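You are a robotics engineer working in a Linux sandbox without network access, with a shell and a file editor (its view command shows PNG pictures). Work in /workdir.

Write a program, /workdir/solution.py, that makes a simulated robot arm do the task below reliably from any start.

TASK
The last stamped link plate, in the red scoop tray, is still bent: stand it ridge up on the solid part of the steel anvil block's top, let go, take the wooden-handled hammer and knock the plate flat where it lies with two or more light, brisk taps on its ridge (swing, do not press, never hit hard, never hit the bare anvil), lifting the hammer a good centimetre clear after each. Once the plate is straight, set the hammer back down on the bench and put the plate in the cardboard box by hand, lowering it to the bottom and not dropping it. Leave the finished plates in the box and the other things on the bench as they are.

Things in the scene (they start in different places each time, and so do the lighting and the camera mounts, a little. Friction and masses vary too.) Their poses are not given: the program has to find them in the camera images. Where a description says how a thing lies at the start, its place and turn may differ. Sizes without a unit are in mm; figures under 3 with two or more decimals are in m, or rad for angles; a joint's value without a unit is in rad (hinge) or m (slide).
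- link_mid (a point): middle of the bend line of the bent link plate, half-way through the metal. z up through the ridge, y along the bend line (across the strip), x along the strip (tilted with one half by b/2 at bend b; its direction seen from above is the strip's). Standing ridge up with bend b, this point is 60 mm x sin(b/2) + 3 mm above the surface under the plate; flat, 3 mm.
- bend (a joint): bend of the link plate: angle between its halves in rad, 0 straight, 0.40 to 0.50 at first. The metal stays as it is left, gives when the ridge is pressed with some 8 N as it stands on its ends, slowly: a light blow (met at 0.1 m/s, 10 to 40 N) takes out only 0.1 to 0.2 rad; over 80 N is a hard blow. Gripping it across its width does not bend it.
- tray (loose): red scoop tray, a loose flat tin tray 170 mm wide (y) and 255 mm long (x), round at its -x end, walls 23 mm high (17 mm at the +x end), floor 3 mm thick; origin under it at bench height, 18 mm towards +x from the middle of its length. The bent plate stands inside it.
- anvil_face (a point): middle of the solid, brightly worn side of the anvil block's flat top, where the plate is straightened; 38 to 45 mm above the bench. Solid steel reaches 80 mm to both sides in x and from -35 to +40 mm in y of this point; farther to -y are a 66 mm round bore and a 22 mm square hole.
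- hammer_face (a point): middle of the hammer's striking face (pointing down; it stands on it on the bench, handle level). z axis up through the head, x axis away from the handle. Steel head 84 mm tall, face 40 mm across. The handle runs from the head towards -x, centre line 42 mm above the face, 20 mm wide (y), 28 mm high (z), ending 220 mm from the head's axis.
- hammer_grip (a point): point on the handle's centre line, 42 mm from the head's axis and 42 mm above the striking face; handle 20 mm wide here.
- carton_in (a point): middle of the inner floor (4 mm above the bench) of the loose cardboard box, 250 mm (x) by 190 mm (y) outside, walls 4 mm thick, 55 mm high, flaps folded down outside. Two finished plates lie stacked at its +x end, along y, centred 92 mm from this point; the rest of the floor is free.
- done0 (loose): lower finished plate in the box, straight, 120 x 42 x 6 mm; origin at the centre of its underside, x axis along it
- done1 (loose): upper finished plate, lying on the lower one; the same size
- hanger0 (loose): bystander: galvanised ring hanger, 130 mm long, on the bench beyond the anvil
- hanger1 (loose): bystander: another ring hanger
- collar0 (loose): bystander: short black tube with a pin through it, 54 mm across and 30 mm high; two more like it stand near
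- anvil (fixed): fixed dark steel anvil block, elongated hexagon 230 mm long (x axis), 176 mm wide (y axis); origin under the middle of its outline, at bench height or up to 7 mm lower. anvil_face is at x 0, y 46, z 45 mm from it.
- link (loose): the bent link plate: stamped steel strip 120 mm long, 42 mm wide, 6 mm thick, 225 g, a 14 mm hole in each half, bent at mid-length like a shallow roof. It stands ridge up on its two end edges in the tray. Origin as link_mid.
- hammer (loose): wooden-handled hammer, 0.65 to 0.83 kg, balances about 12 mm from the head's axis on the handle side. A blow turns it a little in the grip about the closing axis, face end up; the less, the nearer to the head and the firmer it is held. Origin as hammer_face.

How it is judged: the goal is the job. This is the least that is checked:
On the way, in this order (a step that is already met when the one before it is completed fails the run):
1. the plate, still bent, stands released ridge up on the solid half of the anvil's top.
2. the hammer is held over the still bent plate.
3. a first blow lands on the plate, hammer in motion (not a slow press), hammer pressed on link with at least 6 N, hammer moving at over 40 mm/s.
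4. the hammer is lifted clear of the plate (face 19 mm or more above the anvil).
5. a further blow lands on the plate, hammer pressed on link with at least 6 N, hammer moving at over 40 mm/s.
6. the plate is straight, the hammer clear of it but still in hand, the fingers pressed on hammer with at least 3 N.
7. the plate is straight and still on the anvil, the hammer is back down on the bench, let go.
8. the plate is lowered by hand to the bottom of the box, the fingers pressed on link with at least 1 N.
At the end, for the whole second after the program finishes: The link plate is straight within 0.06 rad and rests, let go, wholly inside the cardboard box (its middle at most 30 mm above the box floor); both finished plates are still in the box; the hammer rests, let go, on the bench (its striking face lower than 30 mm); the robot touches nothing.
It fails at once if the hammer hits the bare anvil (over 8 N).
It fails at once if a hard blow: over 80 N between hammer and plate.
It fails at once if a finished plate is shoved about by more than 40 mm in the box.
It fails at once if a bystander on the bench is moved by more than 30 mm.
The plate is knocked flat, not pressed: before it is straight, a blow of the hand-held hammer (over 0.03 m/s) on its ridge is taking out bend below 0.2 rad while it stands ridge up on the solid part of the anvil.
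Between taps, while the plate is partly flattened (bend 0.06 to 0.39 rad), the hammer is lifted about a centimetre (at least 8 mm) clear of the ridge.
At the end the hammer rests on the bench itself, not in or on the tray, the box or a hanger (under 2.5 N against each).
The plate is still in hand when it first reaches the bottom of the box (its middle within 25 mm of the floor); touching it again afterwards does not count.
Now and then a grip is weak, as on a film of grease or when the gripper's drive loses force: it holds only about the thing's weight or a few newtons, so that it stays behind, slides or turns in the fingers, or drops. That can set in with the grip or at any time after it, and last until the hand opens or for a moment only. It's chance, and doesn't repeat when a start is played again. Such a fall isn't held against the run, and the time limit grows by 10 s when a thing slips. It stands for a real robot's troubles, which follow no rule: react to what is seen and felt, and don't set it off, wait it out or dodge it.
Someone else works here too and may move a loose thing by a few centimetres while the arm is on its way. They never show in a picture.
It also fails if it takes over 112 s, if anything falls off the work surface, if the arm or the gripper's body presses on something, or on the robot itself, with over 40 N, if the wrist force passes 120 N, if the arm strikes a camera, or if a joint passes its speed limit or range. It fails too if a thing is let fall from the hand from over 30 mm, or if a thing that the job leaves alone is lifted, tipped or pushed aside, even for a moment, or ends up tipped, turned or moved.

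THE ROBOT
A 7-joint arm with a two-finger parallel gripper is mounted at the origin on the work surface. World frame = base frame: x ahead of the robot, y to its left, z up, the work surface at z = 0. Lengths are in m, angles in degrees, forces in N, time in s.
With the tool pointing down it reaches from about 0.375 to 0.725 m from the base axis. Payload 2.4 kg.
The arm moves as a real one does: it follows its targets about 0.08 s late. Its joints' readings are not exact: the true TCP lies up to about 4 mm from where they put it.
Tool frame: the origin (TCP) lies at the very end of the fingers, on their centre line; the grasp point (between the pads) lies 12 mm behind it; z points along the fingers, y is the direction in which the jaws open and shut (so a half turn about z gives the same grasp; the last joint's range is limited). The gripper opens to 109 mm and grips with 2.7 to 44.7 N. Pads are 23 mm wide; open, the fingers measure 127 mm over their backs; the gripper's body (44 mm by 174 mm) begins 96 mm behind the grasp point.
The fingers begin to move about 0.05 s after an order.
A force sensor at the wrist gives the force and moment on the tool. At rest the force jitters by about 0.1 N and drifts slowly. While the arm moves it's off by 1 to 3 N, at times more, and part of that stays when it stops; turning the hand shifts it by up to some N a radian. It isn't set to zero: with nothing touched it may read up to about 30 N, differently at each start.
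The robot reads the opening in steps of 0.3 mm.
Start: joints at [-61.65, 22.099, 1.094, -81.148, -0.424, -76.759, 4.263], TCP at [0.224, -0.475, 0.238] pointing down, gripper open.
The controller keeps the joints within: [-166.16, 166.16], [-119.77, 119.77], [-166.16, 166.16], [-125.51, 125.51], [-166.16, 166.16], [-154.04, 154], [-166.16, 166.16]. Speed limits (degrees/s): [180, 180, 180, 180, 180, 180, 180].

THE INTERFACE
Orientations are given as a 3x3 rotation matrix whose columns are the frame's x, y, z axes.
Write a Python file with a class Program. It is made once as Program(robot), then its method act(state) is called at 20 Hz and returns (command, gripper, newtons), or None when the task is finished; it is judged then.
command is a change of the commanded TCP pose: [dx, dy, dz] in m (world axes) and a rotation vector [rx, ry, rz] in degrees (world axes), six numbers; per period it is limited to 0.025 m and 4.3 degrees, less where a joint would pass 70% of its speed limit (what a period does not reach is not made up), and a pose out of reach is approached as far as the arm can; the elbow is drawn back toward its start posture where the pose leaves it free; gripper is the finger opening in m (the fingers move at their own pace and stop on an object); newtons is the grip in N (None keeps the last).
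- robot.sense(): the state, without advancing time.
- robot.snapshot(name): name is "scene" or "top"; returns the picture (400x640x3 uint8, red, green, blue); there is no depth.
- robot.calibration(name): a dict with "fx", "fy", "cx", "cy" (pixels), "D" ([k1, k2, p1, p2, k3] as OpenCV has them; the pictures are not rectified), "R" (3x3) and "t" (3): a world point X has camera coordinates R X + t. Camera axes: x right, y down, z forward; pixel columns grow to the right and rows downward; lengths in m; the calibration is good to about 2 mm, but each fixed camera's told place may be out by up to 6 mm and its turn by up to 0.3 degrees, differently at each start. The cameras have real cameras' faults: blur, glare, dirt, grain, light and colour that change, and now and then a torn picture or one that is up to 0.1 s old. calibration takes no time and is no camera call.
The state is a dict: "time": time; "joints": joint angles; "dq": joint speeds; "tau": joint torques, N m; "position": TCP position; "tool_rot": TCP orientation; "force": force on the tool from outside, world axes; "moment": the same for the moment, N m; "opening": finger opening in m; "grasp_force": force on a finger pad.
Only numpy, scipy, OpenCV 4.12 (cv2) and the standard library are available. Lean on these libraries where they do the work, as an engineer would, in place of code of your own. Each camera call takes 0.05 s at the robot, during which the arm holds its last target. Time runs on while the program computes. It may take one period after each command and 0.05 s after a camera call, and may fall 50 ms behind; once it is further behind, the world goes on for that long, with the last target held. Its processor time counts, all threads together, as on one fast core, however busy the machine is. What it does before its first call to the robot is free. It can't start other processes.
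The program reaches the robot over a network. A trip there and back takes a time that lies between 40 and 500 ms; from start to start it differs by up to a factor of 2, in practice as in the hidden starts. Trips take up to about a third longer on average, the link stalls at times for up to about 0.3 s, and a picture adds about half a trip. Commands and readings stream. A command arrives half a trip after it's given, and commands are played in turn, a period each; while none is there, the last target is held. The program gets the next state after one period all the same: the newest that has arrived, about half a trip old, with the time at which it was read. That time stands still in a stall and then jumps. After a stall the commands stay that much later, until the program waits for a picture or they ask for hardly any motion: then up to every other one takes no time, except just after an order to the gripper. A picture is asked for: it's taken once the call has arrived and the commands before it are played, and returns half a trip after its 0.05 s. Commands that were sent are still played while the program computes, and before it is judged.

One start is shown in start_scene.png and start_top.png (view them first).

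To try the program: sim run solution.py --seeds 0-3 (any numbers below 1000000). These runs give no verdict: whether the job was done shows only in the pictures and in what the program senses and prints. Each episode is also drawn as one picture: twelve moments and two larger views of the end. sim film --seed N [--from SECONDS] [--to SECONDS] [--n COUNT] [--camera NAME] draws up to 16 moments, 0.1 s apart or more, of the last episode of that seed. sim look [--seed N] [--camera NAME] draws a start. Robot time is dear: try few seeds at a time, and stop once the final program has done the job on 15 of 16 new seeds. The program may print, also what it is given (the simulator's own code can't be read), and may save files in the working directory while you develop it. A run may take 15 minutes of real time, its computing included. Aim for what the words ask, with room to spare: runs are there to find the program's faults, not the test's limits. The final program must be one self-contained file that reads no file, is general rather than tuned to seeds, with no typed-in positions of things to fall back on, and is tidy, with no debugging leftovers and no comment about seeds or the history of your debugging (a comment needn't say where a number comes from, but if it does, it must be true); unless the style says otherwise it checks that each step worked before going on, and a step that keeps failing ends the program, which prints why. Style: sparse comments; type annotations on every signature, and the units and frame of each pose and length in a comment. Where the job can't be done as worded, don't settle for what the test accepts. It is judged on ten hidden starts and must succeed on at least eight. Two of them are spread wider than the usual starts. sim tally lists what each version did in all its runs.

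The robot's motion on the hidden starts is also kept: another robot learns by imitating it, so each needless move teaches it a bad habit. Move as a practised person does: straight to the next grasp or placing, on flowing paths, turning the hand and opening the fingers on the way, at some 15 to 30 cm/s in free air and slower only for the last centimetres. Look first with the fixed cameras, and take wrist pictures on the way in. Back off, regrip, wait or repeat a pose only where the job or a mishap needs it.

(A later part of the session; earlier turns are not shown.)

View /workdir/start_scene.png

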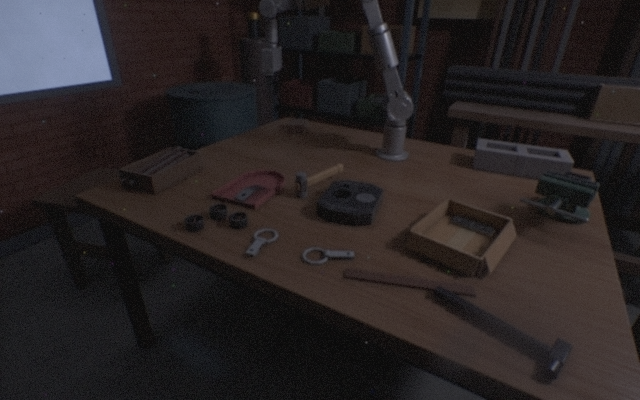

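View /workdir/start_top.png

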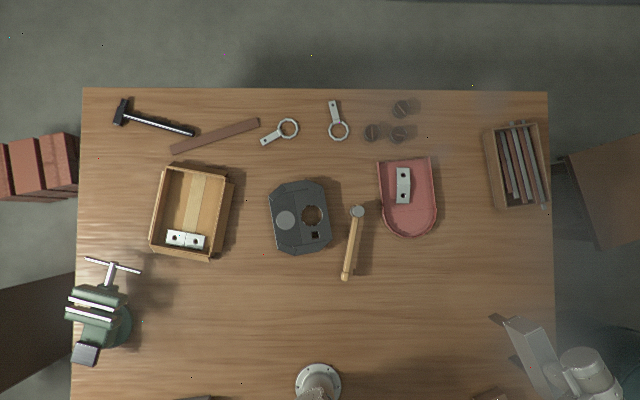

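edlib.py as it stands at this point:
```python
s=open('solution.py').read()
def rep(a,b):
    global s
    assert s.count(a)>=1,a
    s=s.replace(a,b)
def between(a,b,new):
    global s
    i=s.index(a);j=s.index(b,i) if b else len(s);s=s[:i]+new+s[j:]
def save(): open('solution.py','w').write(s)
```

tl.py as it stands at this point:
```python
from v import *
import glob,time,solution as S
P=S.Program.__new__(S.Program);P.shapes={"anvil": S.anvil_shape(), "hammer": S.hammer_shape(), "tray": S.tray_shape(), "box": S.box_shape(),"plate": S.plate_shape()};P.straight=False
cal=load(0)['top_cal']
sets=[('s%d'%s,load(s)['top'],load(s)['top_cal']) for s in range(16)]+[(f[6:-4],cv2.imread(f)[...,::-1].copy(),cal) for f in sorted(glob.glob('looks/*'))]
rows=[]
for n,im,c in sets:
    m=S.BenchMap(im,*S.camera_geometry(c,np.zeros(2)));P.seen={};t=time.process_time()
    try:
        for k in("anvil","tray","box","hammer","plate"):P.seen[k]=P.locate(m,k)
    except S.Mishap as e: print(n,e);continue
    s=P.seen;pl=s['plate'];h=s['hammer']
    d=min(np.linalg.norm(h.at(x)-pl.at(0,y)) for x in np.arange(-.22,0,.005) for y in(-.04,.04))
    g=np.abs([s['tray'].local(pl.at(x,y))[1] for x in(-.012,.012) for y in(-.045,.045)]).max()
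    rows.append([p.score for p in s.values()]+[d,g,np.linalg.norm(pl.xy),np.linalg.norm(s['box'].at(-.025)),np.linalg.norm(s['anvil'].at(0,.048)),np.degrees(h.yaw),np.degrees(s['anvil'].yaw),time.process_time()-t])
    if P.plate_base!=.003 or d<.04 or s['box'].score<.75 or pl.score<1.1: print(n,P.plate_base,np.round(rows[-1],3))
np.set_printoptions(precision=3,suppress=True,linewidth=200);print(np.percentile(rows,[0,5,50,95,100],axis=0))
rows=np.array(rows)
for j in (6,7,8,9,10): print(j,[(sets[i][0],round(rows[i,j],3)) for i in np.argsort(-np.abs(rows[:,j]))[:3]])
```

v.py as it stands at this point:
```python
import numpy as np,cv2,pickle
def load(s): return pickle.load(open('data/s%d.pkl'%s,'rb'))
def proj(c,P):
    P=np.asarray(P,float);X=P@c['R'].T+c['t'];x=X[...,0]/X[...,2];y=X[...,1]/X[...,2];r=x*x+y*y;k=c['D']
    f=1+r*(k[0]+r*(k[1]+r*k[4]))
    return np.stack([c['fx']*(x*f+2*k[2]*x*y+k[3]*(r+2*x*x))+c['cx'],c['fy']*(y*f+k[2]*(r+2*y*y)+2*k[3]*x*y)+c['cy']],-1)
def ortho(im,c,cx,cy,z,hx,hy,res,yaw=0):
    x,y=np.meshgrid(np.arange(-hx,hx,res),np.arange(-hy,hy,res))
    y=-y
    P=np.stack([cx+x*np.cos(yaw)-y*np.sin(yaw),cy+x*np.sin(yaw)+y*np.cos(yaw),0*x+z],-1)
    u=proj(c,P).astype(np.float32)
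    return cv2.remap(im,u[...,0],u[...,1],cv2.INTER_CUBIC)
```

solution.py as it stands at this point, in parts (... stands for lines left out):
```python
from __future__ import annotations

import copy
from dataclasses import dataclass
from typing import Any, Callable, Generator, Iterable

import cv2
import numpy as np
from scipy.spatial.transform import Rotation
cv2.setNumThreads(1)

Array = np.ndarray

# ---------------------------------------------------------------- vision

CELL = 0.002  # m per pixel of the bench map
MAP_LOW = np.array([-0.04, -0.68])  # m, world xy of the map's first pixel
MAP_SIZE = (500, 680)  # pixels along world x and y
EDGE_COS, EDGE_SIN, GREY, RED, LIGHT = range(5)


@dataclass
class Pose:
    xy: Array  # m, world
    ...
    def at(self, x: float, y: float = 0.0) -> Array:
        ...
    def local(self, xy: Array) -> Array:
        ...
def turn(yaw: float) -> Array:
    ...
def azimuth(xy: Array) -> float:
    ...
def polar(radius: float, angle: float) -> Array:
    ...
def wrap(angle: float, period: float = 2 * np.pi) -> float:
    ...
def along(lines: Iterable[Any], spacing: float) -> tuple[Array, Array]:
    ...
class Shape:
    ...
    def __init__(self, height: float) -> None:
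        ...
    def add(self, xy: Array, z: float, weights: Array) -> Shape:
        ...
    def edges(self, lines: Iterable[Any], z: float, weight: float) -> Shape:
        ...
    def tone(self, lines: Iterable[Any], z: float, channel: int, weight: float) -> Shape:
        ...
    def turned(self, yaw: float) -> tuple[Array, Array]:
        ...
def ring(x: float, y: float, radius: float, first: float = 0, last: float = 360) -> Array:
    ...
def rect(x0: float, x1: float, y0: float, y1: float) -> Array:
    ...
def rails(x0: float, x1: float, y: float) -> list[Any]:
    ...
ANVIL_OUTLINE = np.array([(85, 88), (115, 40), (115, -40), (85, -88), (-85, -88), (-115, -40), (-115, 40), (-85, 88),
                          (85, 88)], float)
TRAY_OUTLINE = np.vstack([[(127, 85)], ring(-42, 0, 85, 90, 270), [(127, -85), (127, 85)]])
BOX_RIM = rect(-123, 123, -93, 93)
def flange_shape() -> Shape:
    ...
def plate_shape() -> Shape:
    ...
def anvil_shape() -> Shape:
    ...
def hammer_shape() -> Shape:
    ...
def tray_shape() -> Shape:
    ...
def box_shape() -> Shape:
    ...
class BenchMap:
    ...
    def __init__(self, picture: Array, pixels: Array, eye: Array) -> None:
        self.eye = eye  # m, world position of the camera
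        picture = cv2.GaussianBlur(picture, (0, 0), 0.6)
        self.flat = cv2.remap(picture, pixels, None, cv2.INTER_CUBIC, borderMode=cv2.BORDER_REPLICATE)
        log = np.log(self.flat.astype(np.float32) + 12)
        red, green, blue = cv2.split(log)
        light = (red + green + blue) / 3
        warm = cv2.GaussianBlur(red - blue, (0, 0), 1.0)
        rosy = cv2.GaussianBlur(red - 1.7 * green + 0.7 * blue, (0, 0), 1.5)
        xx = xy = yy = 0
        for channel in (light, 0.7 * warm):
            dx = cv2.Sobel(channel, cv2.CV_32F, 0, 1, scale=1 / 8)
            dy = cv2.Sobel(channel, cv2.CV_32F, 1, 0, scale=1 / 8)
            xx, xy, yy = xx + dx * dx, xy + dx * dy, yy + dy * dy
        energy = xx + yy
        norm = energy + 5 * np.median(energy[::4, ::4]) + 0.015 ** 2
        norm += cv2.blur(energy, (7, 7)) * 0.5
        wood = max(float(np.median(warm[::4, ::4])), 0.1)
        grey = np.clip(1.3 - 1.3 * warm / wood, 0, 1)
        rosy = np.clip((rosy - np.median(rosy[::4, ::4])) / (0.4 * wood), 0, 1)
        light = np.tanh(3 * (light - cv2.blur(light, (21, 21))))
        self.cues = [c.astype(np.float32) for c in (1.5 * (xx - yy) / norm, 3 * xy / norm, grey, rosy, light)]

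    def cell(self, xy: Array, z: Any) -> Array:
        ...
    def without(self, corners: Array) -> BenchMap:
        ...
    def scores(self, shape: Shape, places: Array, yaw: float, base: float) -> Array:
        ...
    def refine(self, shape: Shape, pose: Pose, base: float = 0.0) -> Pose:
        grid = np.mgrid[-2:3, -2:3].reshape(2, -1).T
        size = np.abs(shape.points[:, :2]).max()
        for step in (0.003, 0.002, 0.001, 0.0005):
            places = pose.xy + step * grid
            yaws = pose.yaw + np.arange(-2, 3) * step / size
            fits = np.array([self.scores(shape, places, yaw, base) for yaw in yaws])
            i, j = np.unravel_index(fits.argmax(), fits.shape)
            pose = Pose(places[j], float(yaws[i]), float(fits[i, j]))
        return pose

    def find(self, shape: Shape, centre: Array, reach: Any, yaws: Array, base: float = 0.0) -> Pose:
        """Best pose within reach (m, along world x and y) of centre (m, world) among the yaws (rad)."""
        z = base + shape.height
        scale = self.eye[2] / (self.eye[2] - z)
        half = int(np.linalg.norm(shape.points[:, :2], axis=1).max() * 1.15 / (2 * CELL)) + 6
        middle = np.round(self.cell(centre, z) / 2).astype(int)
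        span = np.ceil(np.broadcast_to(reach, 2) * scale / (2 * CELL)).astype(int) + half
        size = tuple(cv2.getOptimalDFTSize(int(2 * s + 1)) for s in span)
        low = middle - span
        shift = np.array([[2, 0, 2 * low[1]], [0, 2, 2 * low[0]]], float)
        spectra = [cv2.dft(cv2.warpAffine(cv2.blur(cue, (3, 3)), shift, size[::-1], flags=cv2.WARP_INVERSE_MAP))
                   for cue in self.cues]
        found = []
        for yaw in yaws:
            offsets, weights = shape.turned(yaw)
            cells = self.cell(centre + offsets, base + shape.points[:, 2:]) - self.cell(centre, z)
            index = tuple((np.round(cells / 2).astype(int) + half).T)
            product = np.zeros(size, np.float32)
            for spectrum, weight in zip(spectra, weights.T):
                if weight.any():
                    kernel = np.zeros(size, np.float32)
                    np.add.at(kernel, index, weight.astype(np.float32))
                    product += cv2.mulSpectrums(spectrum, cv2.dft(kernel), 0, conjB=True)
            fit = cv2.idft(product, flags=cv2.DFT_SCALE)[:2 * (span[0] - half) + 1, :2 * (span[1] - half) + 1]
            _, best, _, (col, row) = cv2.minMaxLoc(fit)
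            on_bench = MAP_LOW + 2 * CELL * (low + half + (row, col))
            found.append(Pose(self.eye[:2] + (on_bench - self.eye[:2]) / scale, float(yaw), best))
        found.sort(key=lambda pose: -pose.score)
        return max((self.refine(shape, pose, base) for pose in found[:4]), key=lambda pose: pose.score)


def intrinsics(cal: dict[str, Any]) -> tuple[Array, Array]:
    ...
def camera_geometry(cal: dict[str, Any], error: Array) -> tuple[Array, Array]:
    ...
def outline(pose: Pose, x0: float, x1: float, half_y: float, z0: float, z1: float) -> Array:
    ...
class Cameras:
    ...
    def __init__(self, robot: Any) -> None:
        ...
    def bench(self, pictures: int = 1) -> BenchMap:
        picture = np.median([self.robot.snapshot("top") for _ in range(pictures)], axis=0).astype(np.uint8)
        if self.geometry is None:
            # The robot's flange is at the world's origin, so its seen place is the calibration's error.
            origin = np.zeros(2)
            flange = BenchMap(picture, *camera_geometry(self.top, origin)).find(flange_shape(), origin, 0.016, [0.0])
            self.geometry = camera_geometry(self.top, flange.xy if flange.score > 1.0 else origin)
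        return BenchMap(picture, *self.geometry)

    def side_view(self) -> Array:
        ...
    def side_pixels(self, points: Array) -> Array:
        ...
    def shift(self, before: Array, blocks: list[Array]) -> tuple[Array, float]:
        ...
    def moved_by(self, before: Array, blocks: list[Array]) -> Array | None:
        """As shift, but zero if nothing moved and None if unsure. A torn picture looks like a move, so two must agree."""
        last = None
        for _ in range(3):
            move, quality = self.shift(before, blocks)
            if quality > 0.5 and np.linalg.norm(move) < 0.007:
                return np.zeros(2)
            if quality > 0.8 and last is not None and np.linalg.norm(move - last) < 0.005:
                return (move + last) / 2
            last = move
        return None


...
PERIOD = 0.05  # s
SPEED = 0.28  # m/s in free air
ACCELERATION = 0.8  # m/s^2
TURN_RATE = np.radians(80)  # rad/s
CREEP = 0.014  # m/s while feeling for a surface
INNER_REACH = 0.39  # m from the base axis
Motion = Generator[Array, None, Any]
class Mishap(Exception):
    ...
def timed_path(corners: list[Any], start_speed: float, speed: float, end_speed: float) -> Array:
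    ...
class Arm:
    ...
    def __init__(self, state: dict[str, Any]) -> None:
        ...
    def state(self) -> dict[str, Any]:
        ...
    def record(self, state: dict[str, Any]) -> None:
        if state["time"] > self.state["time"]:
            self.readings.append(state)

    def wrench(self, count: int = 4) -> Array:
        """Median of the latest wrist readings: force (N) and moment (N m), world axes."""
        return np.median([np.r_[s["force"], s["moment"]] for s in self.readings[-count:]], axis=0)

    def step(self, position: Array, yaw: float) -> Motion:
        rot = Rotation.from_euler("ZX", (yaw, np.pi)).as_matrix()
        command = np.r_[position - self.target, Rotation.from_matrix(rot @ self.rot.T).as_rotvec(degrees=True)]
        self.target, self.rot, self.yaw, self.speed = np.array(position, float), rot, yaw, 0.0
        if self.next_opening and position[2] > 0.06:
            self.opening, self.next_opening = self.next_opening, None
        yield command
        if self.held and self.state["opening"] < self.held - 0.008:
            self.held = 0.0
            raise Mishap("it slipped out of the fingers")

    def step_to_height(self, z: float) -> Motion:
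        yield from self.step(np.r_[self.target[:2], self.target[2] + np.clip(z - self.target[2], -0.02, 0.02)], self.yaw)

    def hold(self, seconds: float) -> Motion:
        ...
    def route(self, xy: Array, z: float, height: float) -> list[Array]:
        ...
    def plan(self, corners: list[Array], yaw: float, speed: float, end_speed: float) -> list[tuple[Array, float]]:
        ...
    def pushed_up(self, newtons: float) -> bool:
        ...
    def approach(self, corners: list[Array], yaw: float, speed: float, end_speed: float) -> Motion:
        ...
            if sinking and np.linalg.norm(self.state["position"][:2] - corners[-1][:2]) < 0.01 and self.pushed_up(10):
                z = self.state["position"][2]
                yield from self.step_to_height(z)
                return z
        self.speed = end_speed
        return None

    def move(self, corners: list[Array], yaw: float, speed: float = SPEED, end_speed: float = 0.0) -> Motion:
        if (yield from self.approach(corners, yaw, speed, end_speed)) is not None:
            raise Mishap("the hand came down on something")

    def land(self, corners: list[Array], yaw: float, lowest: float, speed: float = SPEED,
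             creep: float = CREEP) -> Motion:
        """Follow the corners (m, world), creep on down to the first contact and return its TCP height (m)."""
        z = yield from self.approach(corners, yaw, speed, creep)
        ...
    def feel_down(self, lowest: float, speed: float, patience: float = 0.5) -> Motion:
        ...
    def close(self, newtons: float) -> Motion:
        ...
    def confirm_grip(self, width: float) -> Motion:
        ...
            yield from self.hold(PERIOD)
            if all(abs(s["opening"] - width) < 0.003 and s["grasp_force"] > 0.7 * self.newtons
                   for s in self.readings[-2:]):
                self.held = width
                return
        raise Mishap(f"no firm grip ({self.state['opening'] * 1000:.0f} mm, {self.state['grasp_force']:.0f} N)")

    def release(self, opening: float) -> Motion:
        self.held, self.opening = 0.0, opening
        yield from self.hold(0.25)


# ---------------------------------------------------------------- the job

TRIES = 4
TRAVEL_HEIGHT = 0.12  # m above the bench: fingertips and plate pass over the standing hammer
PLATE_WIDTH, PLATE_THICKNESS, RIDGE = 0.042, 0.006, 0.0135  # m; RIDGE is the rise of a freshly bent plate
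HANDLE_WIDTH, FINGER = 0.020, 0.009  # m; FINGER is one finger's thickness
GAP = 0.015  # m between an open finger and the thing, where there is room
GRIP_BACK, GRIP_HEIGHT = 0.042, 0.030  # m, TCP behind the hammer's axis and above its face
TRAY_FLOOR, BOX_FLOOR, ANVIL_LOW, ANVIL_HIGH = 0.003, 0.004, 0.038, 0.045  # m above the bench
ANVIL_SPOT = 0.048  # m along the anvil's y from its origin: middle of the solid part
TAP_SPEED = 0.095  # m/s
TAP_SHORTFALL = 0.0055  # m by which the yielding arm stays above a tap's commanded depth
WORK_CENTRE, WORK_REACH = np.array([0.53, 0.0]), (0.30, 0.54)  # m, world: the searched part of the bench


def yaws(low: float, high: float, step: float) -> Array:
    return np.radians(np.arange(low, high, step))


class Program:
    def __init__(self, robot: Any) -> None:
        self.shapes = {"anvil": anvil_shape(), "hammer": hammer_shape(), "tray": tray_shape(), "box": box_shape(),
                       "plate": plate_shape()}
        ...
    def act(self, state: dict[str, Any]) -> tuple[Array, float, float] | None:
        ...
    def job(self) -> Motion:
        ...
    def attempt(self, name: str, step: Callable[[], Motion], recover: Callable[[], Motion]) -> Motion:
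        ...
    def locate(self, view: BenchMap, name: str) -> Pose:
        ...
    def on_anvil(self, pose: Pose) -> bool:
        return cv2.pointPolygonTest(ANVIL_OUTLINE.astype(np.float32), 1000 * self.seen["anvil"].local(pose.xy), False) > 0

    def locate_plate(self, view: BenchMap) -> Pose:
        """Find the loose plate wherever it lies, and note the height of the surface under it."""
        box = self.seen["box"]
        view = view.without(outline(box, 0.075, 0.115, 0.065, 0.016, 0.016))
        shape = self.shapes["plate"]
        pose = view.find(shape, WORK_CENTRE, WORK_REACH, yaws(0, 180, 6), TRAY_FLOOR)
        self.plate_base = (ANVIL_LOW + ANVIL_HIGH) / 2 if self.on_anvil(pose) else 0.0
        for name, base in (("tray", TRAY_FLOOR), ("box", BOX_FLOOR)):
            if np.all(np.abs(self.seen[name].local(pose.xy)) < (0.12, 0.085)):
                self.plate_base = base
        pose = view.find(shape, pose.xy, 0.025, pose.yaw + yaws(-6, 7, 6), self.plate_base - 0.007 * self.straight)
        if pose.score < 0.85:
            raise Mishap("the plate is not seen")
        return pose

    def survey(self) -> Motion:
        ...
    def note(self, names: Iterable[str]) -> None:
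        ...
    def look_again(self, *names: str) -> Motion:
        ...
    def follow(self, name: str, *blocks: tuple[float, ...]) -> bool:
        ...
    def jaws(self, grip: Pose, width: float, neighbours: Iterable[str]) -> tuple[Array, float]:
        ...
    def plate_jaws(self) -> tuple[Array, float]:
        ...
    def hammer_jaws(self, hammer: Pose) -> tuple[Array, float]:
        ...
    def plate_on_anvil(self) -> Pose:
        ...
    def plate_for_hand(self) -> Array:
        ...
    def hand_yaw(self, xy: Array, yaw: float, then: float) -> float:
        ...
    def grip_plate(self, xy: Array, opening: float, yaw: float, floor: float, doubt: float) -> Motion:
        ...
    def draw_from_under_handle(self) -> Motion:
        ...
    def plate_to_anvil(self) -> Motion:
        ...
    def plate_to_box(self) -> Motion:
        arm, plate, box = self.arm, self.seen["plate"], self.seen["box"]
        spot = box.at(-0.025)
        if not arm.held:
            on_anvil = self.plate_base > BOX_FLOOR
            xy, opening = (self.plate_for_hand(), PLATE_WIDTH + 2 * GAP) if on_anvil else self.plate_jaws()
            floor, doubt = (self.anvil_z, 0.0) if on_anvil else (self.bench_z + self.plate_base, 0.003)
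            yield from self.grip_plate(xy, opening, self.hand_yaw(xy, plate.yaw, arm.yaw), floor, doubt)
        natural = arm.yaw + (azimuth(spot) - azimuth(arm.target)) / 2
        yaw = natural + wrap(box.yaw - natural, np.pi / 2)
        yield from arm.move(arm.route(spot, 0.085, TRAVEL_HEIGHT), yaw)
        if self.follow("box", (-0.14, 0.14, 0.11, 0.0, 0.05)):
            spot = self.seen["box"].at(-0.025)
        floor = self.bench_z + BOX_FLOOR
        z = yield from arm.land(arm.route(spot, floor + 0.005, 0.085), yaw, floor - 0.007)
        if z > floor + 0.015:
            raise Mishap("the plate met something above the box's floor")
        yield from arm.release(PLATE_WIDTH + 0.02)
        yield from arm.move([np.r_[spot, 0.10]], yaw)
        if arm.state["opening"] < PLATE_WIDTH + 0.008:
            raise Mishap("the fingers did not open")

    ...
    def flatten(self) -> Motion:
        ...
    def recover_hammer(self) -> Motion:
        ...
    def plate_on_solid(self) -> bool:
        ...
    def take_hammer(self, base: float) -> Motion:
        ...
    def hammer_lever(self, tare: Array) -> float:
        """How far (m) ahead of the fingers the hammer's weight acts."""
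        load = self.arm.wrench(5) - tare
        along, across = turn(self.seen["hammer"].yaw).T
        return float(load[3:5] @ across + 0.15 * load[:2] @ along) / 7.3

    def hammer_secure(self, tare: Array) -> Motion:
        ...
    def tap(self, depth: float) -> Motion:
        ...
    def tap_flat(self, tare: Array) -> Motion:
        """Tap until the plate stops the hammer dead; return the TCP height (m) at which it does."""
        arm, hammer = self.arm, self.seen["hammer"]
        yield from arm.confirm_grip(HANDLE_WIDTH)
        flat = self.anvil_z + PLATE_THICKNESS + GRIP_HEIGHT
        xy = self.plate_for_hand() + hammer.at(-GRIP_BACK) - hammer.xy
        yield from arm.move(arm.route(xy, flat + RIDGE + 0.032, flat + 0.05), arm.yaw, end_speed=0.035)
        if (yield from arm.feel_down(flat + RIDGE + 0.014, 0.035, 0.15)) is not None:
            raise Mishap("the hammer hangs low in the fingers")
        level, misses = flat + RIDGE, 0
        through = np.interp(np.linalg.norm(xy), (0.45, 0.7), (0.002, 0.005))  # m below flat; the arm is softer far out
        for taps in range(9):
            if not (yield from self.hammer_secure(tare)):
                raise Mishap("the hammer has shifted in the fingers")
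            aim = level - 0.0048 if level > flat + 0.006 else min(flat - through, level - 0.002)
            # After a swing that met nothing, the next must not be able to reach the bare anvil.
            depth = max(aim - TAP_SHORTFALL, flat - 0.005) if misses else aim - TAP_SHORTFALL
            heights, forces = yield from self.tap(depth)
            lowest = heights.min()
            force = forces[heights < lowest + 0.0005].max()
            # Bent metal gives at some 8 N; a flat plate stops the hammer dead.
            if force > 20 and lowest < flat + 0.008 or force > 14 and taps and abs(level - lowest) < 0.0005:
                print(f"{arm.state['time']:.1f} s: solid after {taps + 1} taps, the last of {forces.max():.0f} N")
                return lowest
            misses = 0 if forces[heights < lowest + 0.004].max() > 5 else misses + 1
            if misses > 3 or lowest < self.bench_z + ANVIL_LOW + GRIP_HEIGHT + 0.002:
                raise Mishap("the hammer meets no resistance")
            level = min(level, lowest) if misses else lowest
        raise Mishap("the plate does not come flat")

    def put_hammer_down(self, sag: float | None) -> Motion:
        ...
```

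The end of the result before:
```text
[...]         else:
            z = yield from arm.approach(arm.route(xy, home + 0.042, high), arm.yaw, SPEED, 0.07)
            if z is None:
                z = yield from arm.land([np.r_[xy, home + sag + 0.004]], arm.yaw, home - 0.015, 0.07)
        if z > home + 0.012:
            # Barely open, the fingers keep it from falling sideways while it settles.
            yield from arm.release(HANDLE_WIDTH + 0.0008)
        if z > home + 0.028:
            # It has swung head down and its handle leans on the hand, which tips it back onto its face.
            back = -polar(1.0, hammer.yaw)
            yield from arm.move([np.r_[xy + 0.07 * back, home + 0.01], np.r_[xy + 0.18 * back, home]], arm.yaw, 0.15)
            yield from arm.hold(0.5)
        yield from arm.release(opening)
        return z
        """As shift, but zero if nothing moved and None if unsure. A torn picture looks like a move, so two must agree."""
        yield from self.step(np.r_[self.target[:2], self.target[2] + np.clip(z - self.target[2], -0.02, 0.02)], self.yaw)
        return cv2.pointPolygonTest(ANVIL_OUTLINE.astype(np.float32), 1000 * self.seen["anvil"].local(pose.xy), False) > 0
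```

```bash
cd /workdir; cat > ed8.py <<'E'
from edlib import *
rep("from __future__",'"""Straighten the bent link plate on the anvil with the hammer, then put it in the cardboard box."""\nfrom __future__')
rep("self.flat = cv2.remap","flat = cv2.remap");rep("self.flat.astype","flat.astype")
rep("np.array([-0.04, -0.68])","np.array([-0.04, -0.74])");rep("(500, 680)","(500, 740)");rep("(0.30, 0.54)","(0.32, 0.58)")
rep("The robot's flange is","The robot's base flange is")
rep("            yaws = pose.yaw + np.arange(-2, 3) * step / size\n            fits = np.array([self.scores(shape, places, yaw, base) for yaw in yaws])","            turns = pose.yaw + np.arange(-2, 3) * step / size\n            fits = np.array([self.scores(shape, places, yaw, base) for yaw in turns])")
rep("float(yaws[i])","float(turns[i])");rep("reach: Any, yaws: Array","reach: Any, turns: Any");rep("among the yaws (rad)","among the turns (rad)");rep("for yaw in yaws:","for yaw in turns:")
rep("along, across = turn(","ahead, across = turn(");rep("load[:2] @ along) / 7.3","load[:2] @ ahead) / HAMMER_WEIGHT")
rep("TAP_SPEED = ","HAMMER_WEIGHT = 7.3  # N\nTAP_SPEED = ")
rep('''        ahead, across = turn(self.seen["hammer"].yaw).T
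''','''        ahead, across = turn(self.seen["hammer"].yaw).T
        # A horizontal force acts some 0.15 m below the sensor; its moment is taken out.
''')
rep("As shift, but zero if nothing moved and None if unsure. A torn picture looks like a move, so two must agree.","The move (m, world), zero if none, None if unsure. A torn picture looks like a move, so two must agree.")
rep("        yield from self.step(np.r_[self.target[:2], self.target[2] + np.clip(z - self.target[2], -0.02, 0.02)], self.yaw)","        \"\"\"One period straight toward the TCP height z (m, world).\"\"\"\n        yield from self.step(self.target + (0, 0, np.clip(z - self.target[2], -0.02, 0.02)), self.yaw)")
rep('''        return cv2.pointPolygonTest(ANVIL_OUTLINE.astype(np.float32), 1000 * self.seen["anvil"].local(pose.xy), False) > 0''','''        point = 1000 * self.seen["anvil"].local(pose.xy)  # mm, anvil's frame
        return cv2.pointPolygonTest(ANVIL_OUTLINE.astype(np.float32), point, False) > 0''')
rep("    def step(self, position: Array, yaw: float) -> Motion:\n",'    def step(self, position: Array, yaw: float) -> Motion:\n        """One period to a TCP position (m, world) and yaw (rad)."""\n')
rep("    def release(self, opening: float) -> Motion:\n",'    def release(self, opening: float) -> Motion:\n        """Open the fingers to opening (m)."""\n')
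rep('''end_speed: float = 0.0) -> Motion:
        if (yield''','''end_speed: float = 0.0) -> Motion:
        """Follow the corners (m, world) through free air, turning to yaw (rad); speeds in m/s."""
        if (yield''')
rep('''        flat = self.anvil_z + PLATE_THICKNESS + GRIP_HEIGHT
''','''        flat = self.anvil_z + PLATE_THICKNESS + GRIP_HEIGHT  # m, TCP height with the face on a flat plate
''')
rep('''        spot = box.at(-0.025)
''','''        spot = box.at(BOX_SPOT)
''');rep('self.seen["box"].at(-0.025)','self.seen["box"].at(BOX_SPOT)')
rep("HAMMER_WEIGHT = ","BOX_SPOT = -0.025  # m along the box's x from its middle: middle of the free floor\nHAMMER_WEIGHT = ")
rep("def yaws(low: float, high: float, step: float) -> Array:\n",'def yaws(low: float, high: float, step: float) -> Array:\n    """A range given in degrees, in rad."""\n')
save()
E
python3 ed8.py; awk 'length>120' solution.py; python3 tl.py | tail -11 | head -6; cat > t6.py <<'E'
from v import *
import glob,solution as S
P=S.Program.__new__(S.Program);P.shapes={"anvil": S.anvil_shape(), "hammer": S.hammer_shape(), "tray": S.tray_shape(), "box": S.box_shape(),"plate": S.plate_shape()};P.straight=False
out=[]
for f in sorted(glob.glob('runs/[0-9]*.pkl')):
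    d=pickle.load(open(f,'rb'));g=S.camera_geometry(d['cal']['top'],np.zeros(2));T=[p[2] for p in d['pics'] if p[0]=='top'];m=S.BenchMap(T[0],*g);P.seen={}
    for k in("anvil","tray","box"):P.seen[k]=P.locate(m,k)
    b=P.seen['box'];b2=m.without(S.outline(b,-.13,.13,.1,0,.055)).find(P.shapes['box'],S.WORK_CENTRE,S.WORK_REACH,S.yaws(0,360,6))
    m=S.BenchMap(T[3],*g).without(S.outline(b,.075,.115,.065,.016,.016));p=m.find(P.shapes['plate'],S.WORK_CENTRE,S.WORK_REACH,S.yaws(0,180,6),.003)
    q=m.without(S.outline(p,-.07,.07,.03,.01,.02)).find(P.shapes['plate'],S.WORK_CENTRE,S.WORK_REACH,S.yaws(0,180,6),.003)
    out.append((b.score,b2.score,p.score,q.score))
print(np.percentile(out,[0,50,90,100],axis=0).round(2))
E
python3 t6.py; sim tally | tail -5
```

```text
 -9.526 -2.967  0.423]
[[  0.717   0.68    0.65    0.918   1.069   0.036   0.021   0.457   0.484   0.471 -33.912 -11.567   0.326]
 [  0.832   0.815   0.776   1.108   1.276   0.079   0.031   0.487   0.516   0.51  -22.629  -9.52    0.375]
 [  1.088   0.984   0.944   1.306   1.456   0.353   0.053   0.575   0.608   0.626   1.307   2.35    0.409]
 [  1.147   1.088   1.044   1.437   1.551   0.536   0.071   0.679   0.712   0.694  22.923  10.121   0.458]
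 [  1.17    1.103   1.135   1.472   1.574   0.606   0.077   0.71    0.73    0.733  45.781  12.65    0.467]]
[[0.75 0.32 1.26 0.56]
 [0.96 0.41 1.53 0.78]
 [1.02 0.43 1.58 0.85]
 [1.04 0.44 1.59 0.89]]
version 12, dev.py: 1 runs, on seeds 7; peak wrist force 26 N, highest fall 0 mm, largest shift of a thing to be left alone 0 mm
version 13, dev.py: 2 runs, on seeds 7,12; peak wrist force 35 N, highest fall 0 mm, largest shift of a thing to be left alone 0 mm
version 14, dev.py: 6 runs, on seeds 110,122,127,132,134,137; peak wrist force 32 N, highest fall 0 mm, largest shift of a thing to be left alone 1 mm
version 15, dev.py: 1 runs, on seeds 110; peak wrist force 27 N, highest fall 0 mm, largest shift of a thing to be left alone 0 mm
The program as it stands hasn't run.
```

```bash
cd /workdir; python3 - <<'E'
from edlib import *
rep("if pose.score < 0.85:","if pose.score < 0.95:");save()
E
sim run solution.py --seeds 5000-5007 | sed 's/peaks (.*limit): //' | grep -v "printed:"
```

```bash
cd /workdir; sim run solution.py --seeds 5008-5015 | sed 's/peaks (.*limit): //' | grep -v "printed:"; sim tally | tail -3
```

```text
seed 5000: ran (29.92 s, 0.42 s of it while the program computed)
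  {'wrist_N': 26.9, 'joint_speed': 0.65}; upsets: ['hammer was moved 32 mm at 6.4 s']
    10.7 s: the hammer has been moved by 33 mm
    18.0 s: solid after 3 taps, the last of 34 N
    20.9 s: hammer down; the ridge measures -0.3 mm
    done: the plate is straight and in the box
seed 5001: ran (31.61 s, 0.42 s of it while the program computed)
  {'wrist_N': 23.84, 'joint_speed': 0.36}
    19.2 s: solid after 3 taps, the last of 24 N
    22.4 s: hammer down; the ridge measures -0.5 mm
    done: the plate is straight and in the box
seed 5002: ran (50.38 s, 0.61 s of it while the program computed)
  {'wrist_N': 31.08, 'joint_speed': 0.46}; upsets: ['hammer was moved 31 mm at 9.9 s']
    13.0 s, knocking the plate flat: the hammer is not where it was
    23.0 s, knocking the plate flat: it slipped out of the fingers
    37.0 s: solid after 3 taps, the last of 25 N
    39.9 s: hammer down; the ridge measures -1.5 mm
    done: the plate is straight and in the box
seed 5003: ran (39.01 s, 0.49 s of it while the program computed)
  {'wrist_N': 17.65, 'joint_speed': 0.53}; upsets: ['hammer was moved 25 mm at 11.5 s']
    12.3 s, knocking the plate flat: the hammer is not where it was
    25.6 s: solid after 3 taps, the last of 29 N
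    28.7 s: hammer down; the ridge measures -0.5 mm
    done: the plate is straight and in the box
seed 5004: ran (31.17 s, 0.37 s of it while the program computed)
  {'wrist_N': 33.46, 'joint_speed': 0.47}
    18.5 s: solid after 3 taps, the last of 37 N
    21.5 s: hammer down; the ridge measures -0.7 mm
    done: the plate is straight and in the box
seed 5005: ran (32.94 s, 0.38 s of it while the program computed)
  {'wrist_N': 26.02, 'joint_speed': 0.41}
    20.0 s: solid after 3 taps, the last of 29 N
    23.2 s: hammer down; the ridge measures -0.6 mm
    done: the plate is straight and in the box
seed 5006: ran (32.24 s, 0.47 s of it while the program computed)
  {'wrist_N': 27.56, 'joint_speed': 0.54}
    18.9 s: solid after 3 taps, the last of 44 N
    21.9 s: hammer down; the ridge measures -0.9 mm
    done: the plate is straight and in the box
seed 5007: ran (33.48 s, 0.47 s of it while the program computed)
  {'wrist_N': 21.73, 'joint_speed': 0.42}
    19.8 s: solid after 3 taps, the last of 30 N
    23.1 s: hammer down; the ridge measures -0.6 mm
    done: the plate is straight and in the box
seed 5000 drawn, picture: /workdir/pics/film_72_5000.png
seed 5001 drawn, picture: /workdir/pics/film_72_5001.png
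seed 5002 drawn, picture: /workdir/pics/film_72_5002.png
seed 5003 drawn, picture: /workdir/pics/film_72_5003.png
seed 5004 drawn, picture: /workdir/pics/film_72_5004.png
seed 5005 drawn, picture: /workdir/pics/film_72_5005.png
seed 5006 drawn, picture: /workdir/pics/film_72_5006.png
seed 5007 drawn, picture: /workdir/pics/film_72_5007.png
8 run
```

```text
seed 5008: ran (33.08 s, 0.38 s of it while the program computed)
  {'wrist_N': 24.07, 'joint_speed': 0.44}
    19.4 s: solid after 3 taps, the last of 33 N
    22.5 s: hammer down; the ridge measures -1.0 mm
    done: the plate is straight and in the box
seed 5009: ran (32.02 s, 0.42 s of it while the program computed)
  {'wrist_N': 28.93, 'joint_speed': 0.51}; upsets: ['hammer was moved 29 mm at 7.0 s']
    11.8 s: the hammer has been moved by 29 mm
    19.9 s: solid after 3 taps, the last of 30 N
    22.8 s: hammer down; the ridge measures -0.3 mm
    done: the plate is straight and in the box
seed 5010: ran (44.93 s, 0.6 s of it while the program computed)
  {'wrist_N': 23.24, 'joint_speed': 0.52}; upsets: ['hammer was moved 34 mm at 3.4 s']
    6.1 s, standing the plate on the anvil: it slipped out of the fingers
    18.2 s: the hammer has been moved by 34 mm
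    20.9 s, knocking the plate flat: it slipped out of the fingers
    33.3 s: solid after 3 taps, the last of 33 N
    36.2 s: hammer down; the ridge measures -0.6 mm
    done: the plate is straight and in the box
seed 5011: ran (35.47 s, 0.43 s of it while the program computed)
  {'wrist_N': 30.67, 'joint_speed': 0.51}
    21.0 s: solid after 3 taps, the last of 38 N
    24.3 s: hammer down; the ridge measures -0.8 mm
    done: the plate is straight and in the box
seed 5012: ran (33.81 s, 0.46 s of it while the program computed)
  {'wrist_N': 24.8, 'joint_speed': 0.51}
    19.6 s: solid after 3 taps, the last of 34 N
    23.2 s: hammer down; the ridge measures -1.0 mm
    done: the plate is straight and in the box
seed 5013: ran (37.74 s, 0.47 s of it while the program computed)
  {'wrist_N': 26.15, 'joint_speed': 0.53}; upsets: ['hammer was moved 25 mm at 11.4 s']
    12.0 s, knocking the plate flat: the hammer is not where it was
    25.2 s: solid after 3 taps, the last of 37 N
    28.1 s: hammer down; the ridge measures -0.7 mm
    done: the plate is straight and in the box
seed 5014: ran (31.43 s, 0.45 s of it while the program computed)
  {'wrist_N': 22.46, 'joint_speed': 0.54}
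    19.0 s: solid after 3 taps, the last of 29 N
    21.9 s: hammer down; the ridge measures -0.7 mm
    done: the plate is straight and in the box
seed 5015: ran (32.15 s, 0.51 s of it while the program computed)
  {'wrist_N': 20.52, 'joint_speed': 0.3}; upsets: ['hammer was moved 31 mm at 6.5 s']
    11.4 s: the hammer has been moved by 29 mm
    19.3 s: solid after 3 taps, the last of 20 N
    22.8 s: hammer down; the ridge measures -1.0 mm
    done: the plate is straight and in the box
seed 5008 drawn, picture: /workdir/pics/film_80_5008.png
seed 5009 drawn, picture: /workdir/pics/film_80_5009.png
seed 5010 drawn, picture: /workdir/pics/film_80_5010.png
seed 5011 drawn, picture: /workdir/pics/film_80_5011.png
seed 5012 drawn, picture: /workdir/pics/film_80_5012.png
seed 5013 drawn, picture: /workdir/pics/film_80_5013.png
seed 5014 drawn, picture: /workdir/pics/film_80_5014.png
seed 5015 drawn, picture: /workdir/pics/film_80_5015.png
8 run
version 14, dev.py: 6 runs, on seeds 110,122,127,132,134,137; peak wrist force 32 N, highest fall 0 mm, largest shift of a thing to be left alone 1 mm
version 15, dev.py: 1 runs, on seeds 110; peak wrist force 27 N, highest fall 0 mm, largest shift of a thing to be left alone 0 mm
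version 16, solution.py as it stands: 16 runs, on seeds 5000-5015; peak wrist force 34 N, highest fall 0 mm, largest shift of a thing to be left alone 0 mm
```

```bash
cd /workdir; sim film --seed 5006 --from 15.9 --to 19.2 --n 16 --camera scene; python3 - <<'E'
import cv2,glob,numpy as np,os
T=[];U=[]
for s in range(5000,5016):
    f=cv2.imread(glob.glob('pics/film_*_%d.png'%s)[0]);a=f[790:1060,90:540].copy();cv2.putText(a,str(s),(5,20),0,.6,(0,255,255));T.append(a)
    U.append(f[810:1010,730:1180])
R=[np.hstack(X[i:i+4]) for i in range(0,16,4) for X in (T,U)]
cv2.imwrite('z.png',np.vstack(R))
f=cv2.imread(max(glob.glob('pics/part*5006*'),key=os.path.getmtime));h,w=f.shape[0]//4,f.shape[1]//4
cv2.imwrite('f.png',np.vstack([np.hstack([cv2.resize(f[i*h+80:i*h+140,j*w+135:j*w+215],None,fx=5,fy=5,interpolation=2) for j in range(4)]) for i in range(4)]))
E
```

View /workdir/z.png

View /workdir/f.png

```text
picture: /workdir/pics/part_3_5006.png
```

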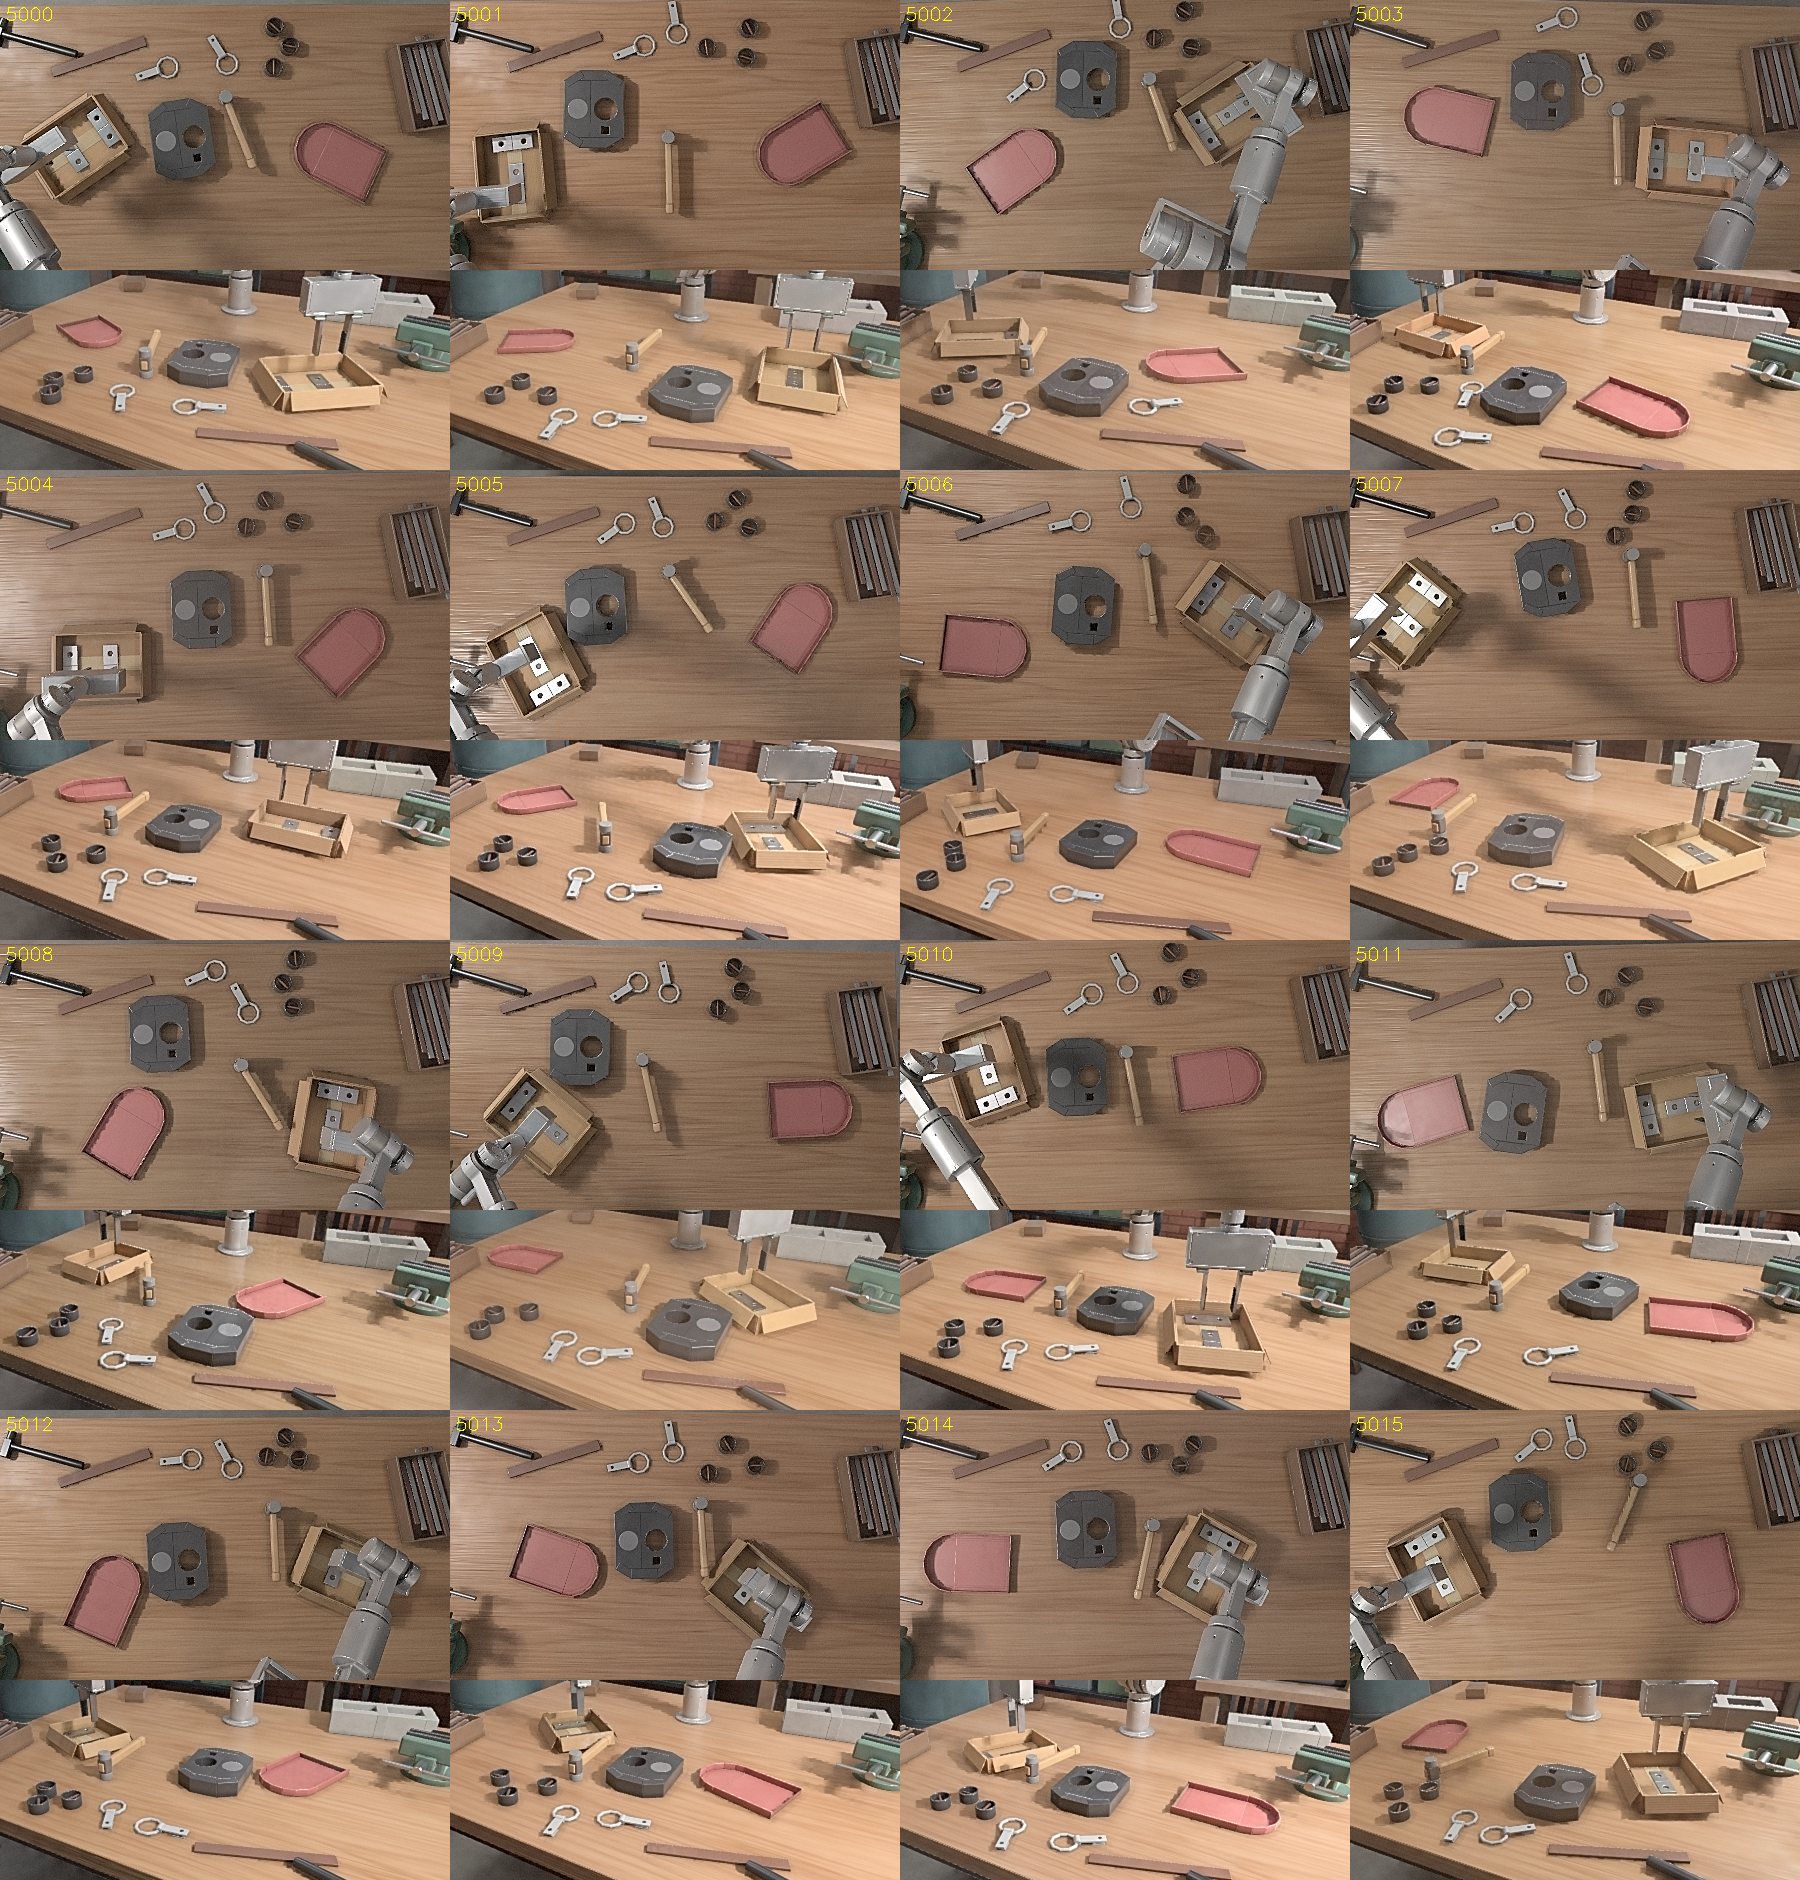

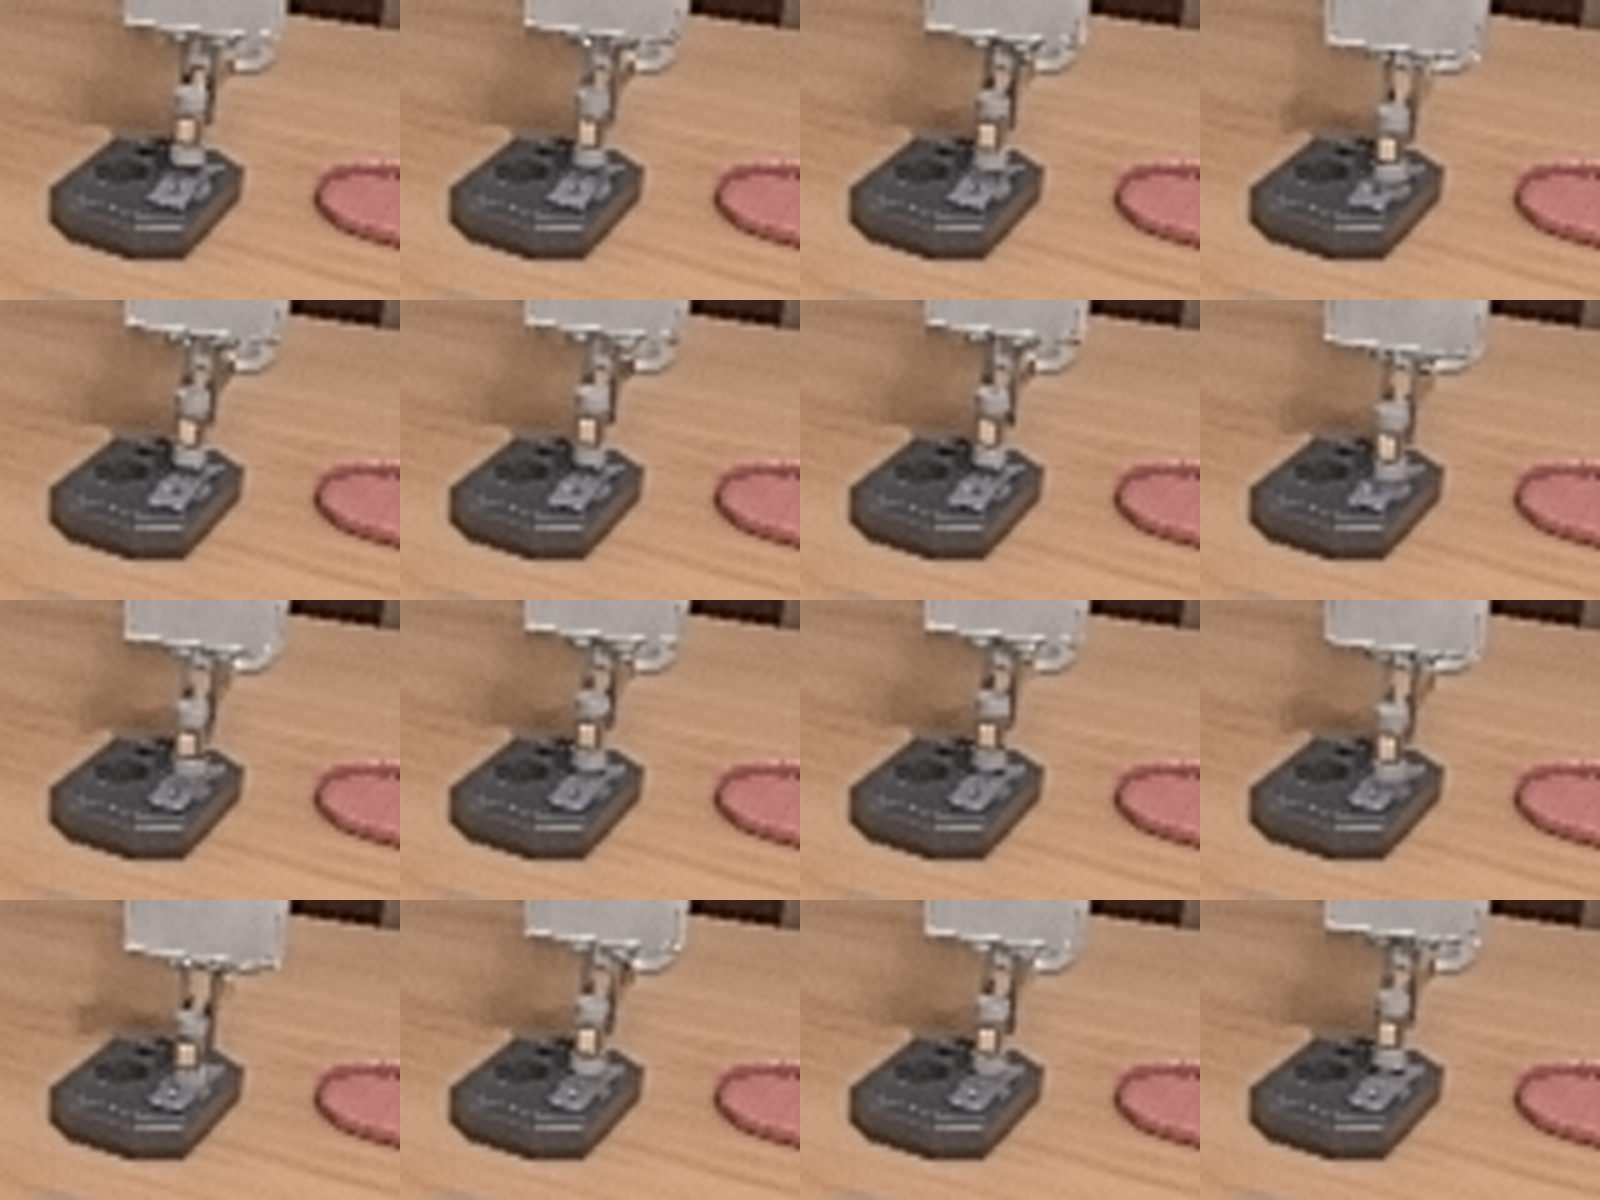

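```bash
cd /workdir; python3 - <<'E'
import cv2,glob,numpy as np
T=[cv2.resize(cv2.imread(glob.glob('pics/film_*_%d.png'%s)[0])[850:1010,310:440],None,fx=4,fy=4,interpolation=2) for s in (5002,5008,5013)]
cv2.imwrite('z.png',np.hstack(T))
E
grep -n -i -E "seed|debug|pickle|open\(" solution.py; wc -l solution.py
```

View /workdir/z.png

```text
905 solution.py
```

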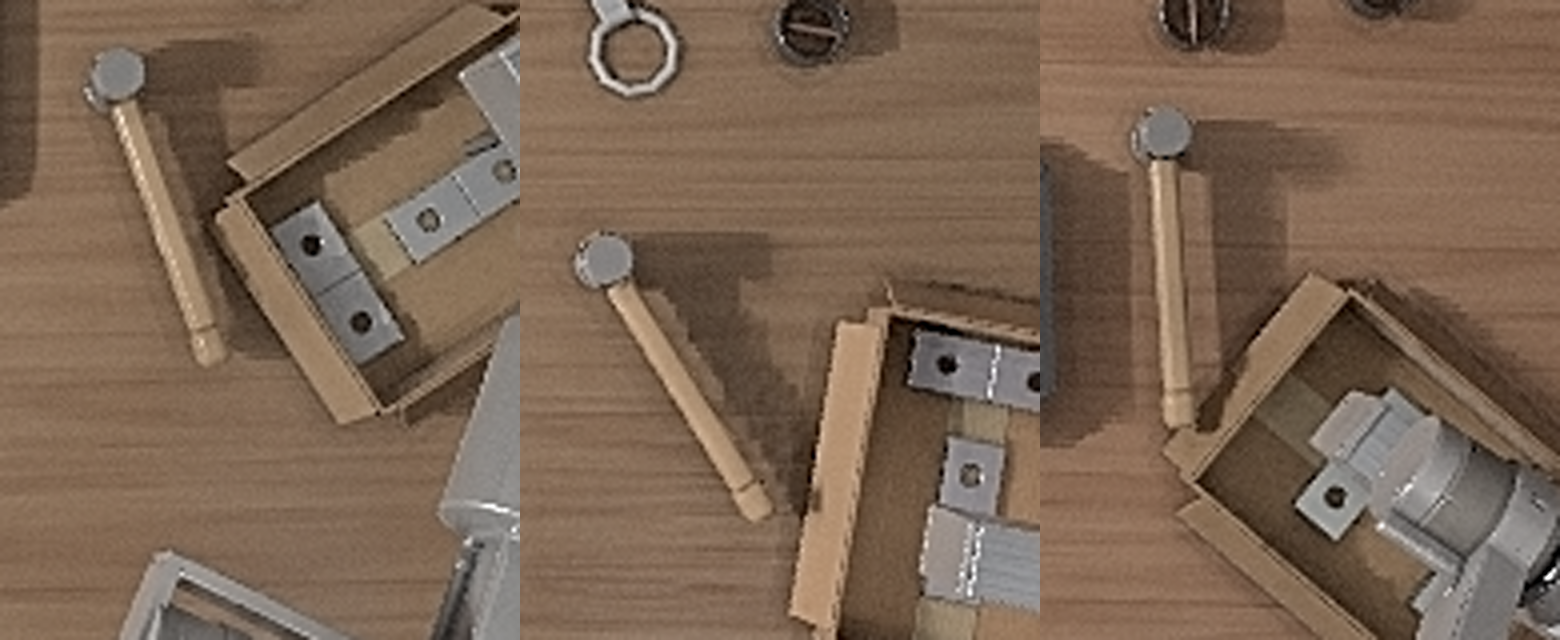

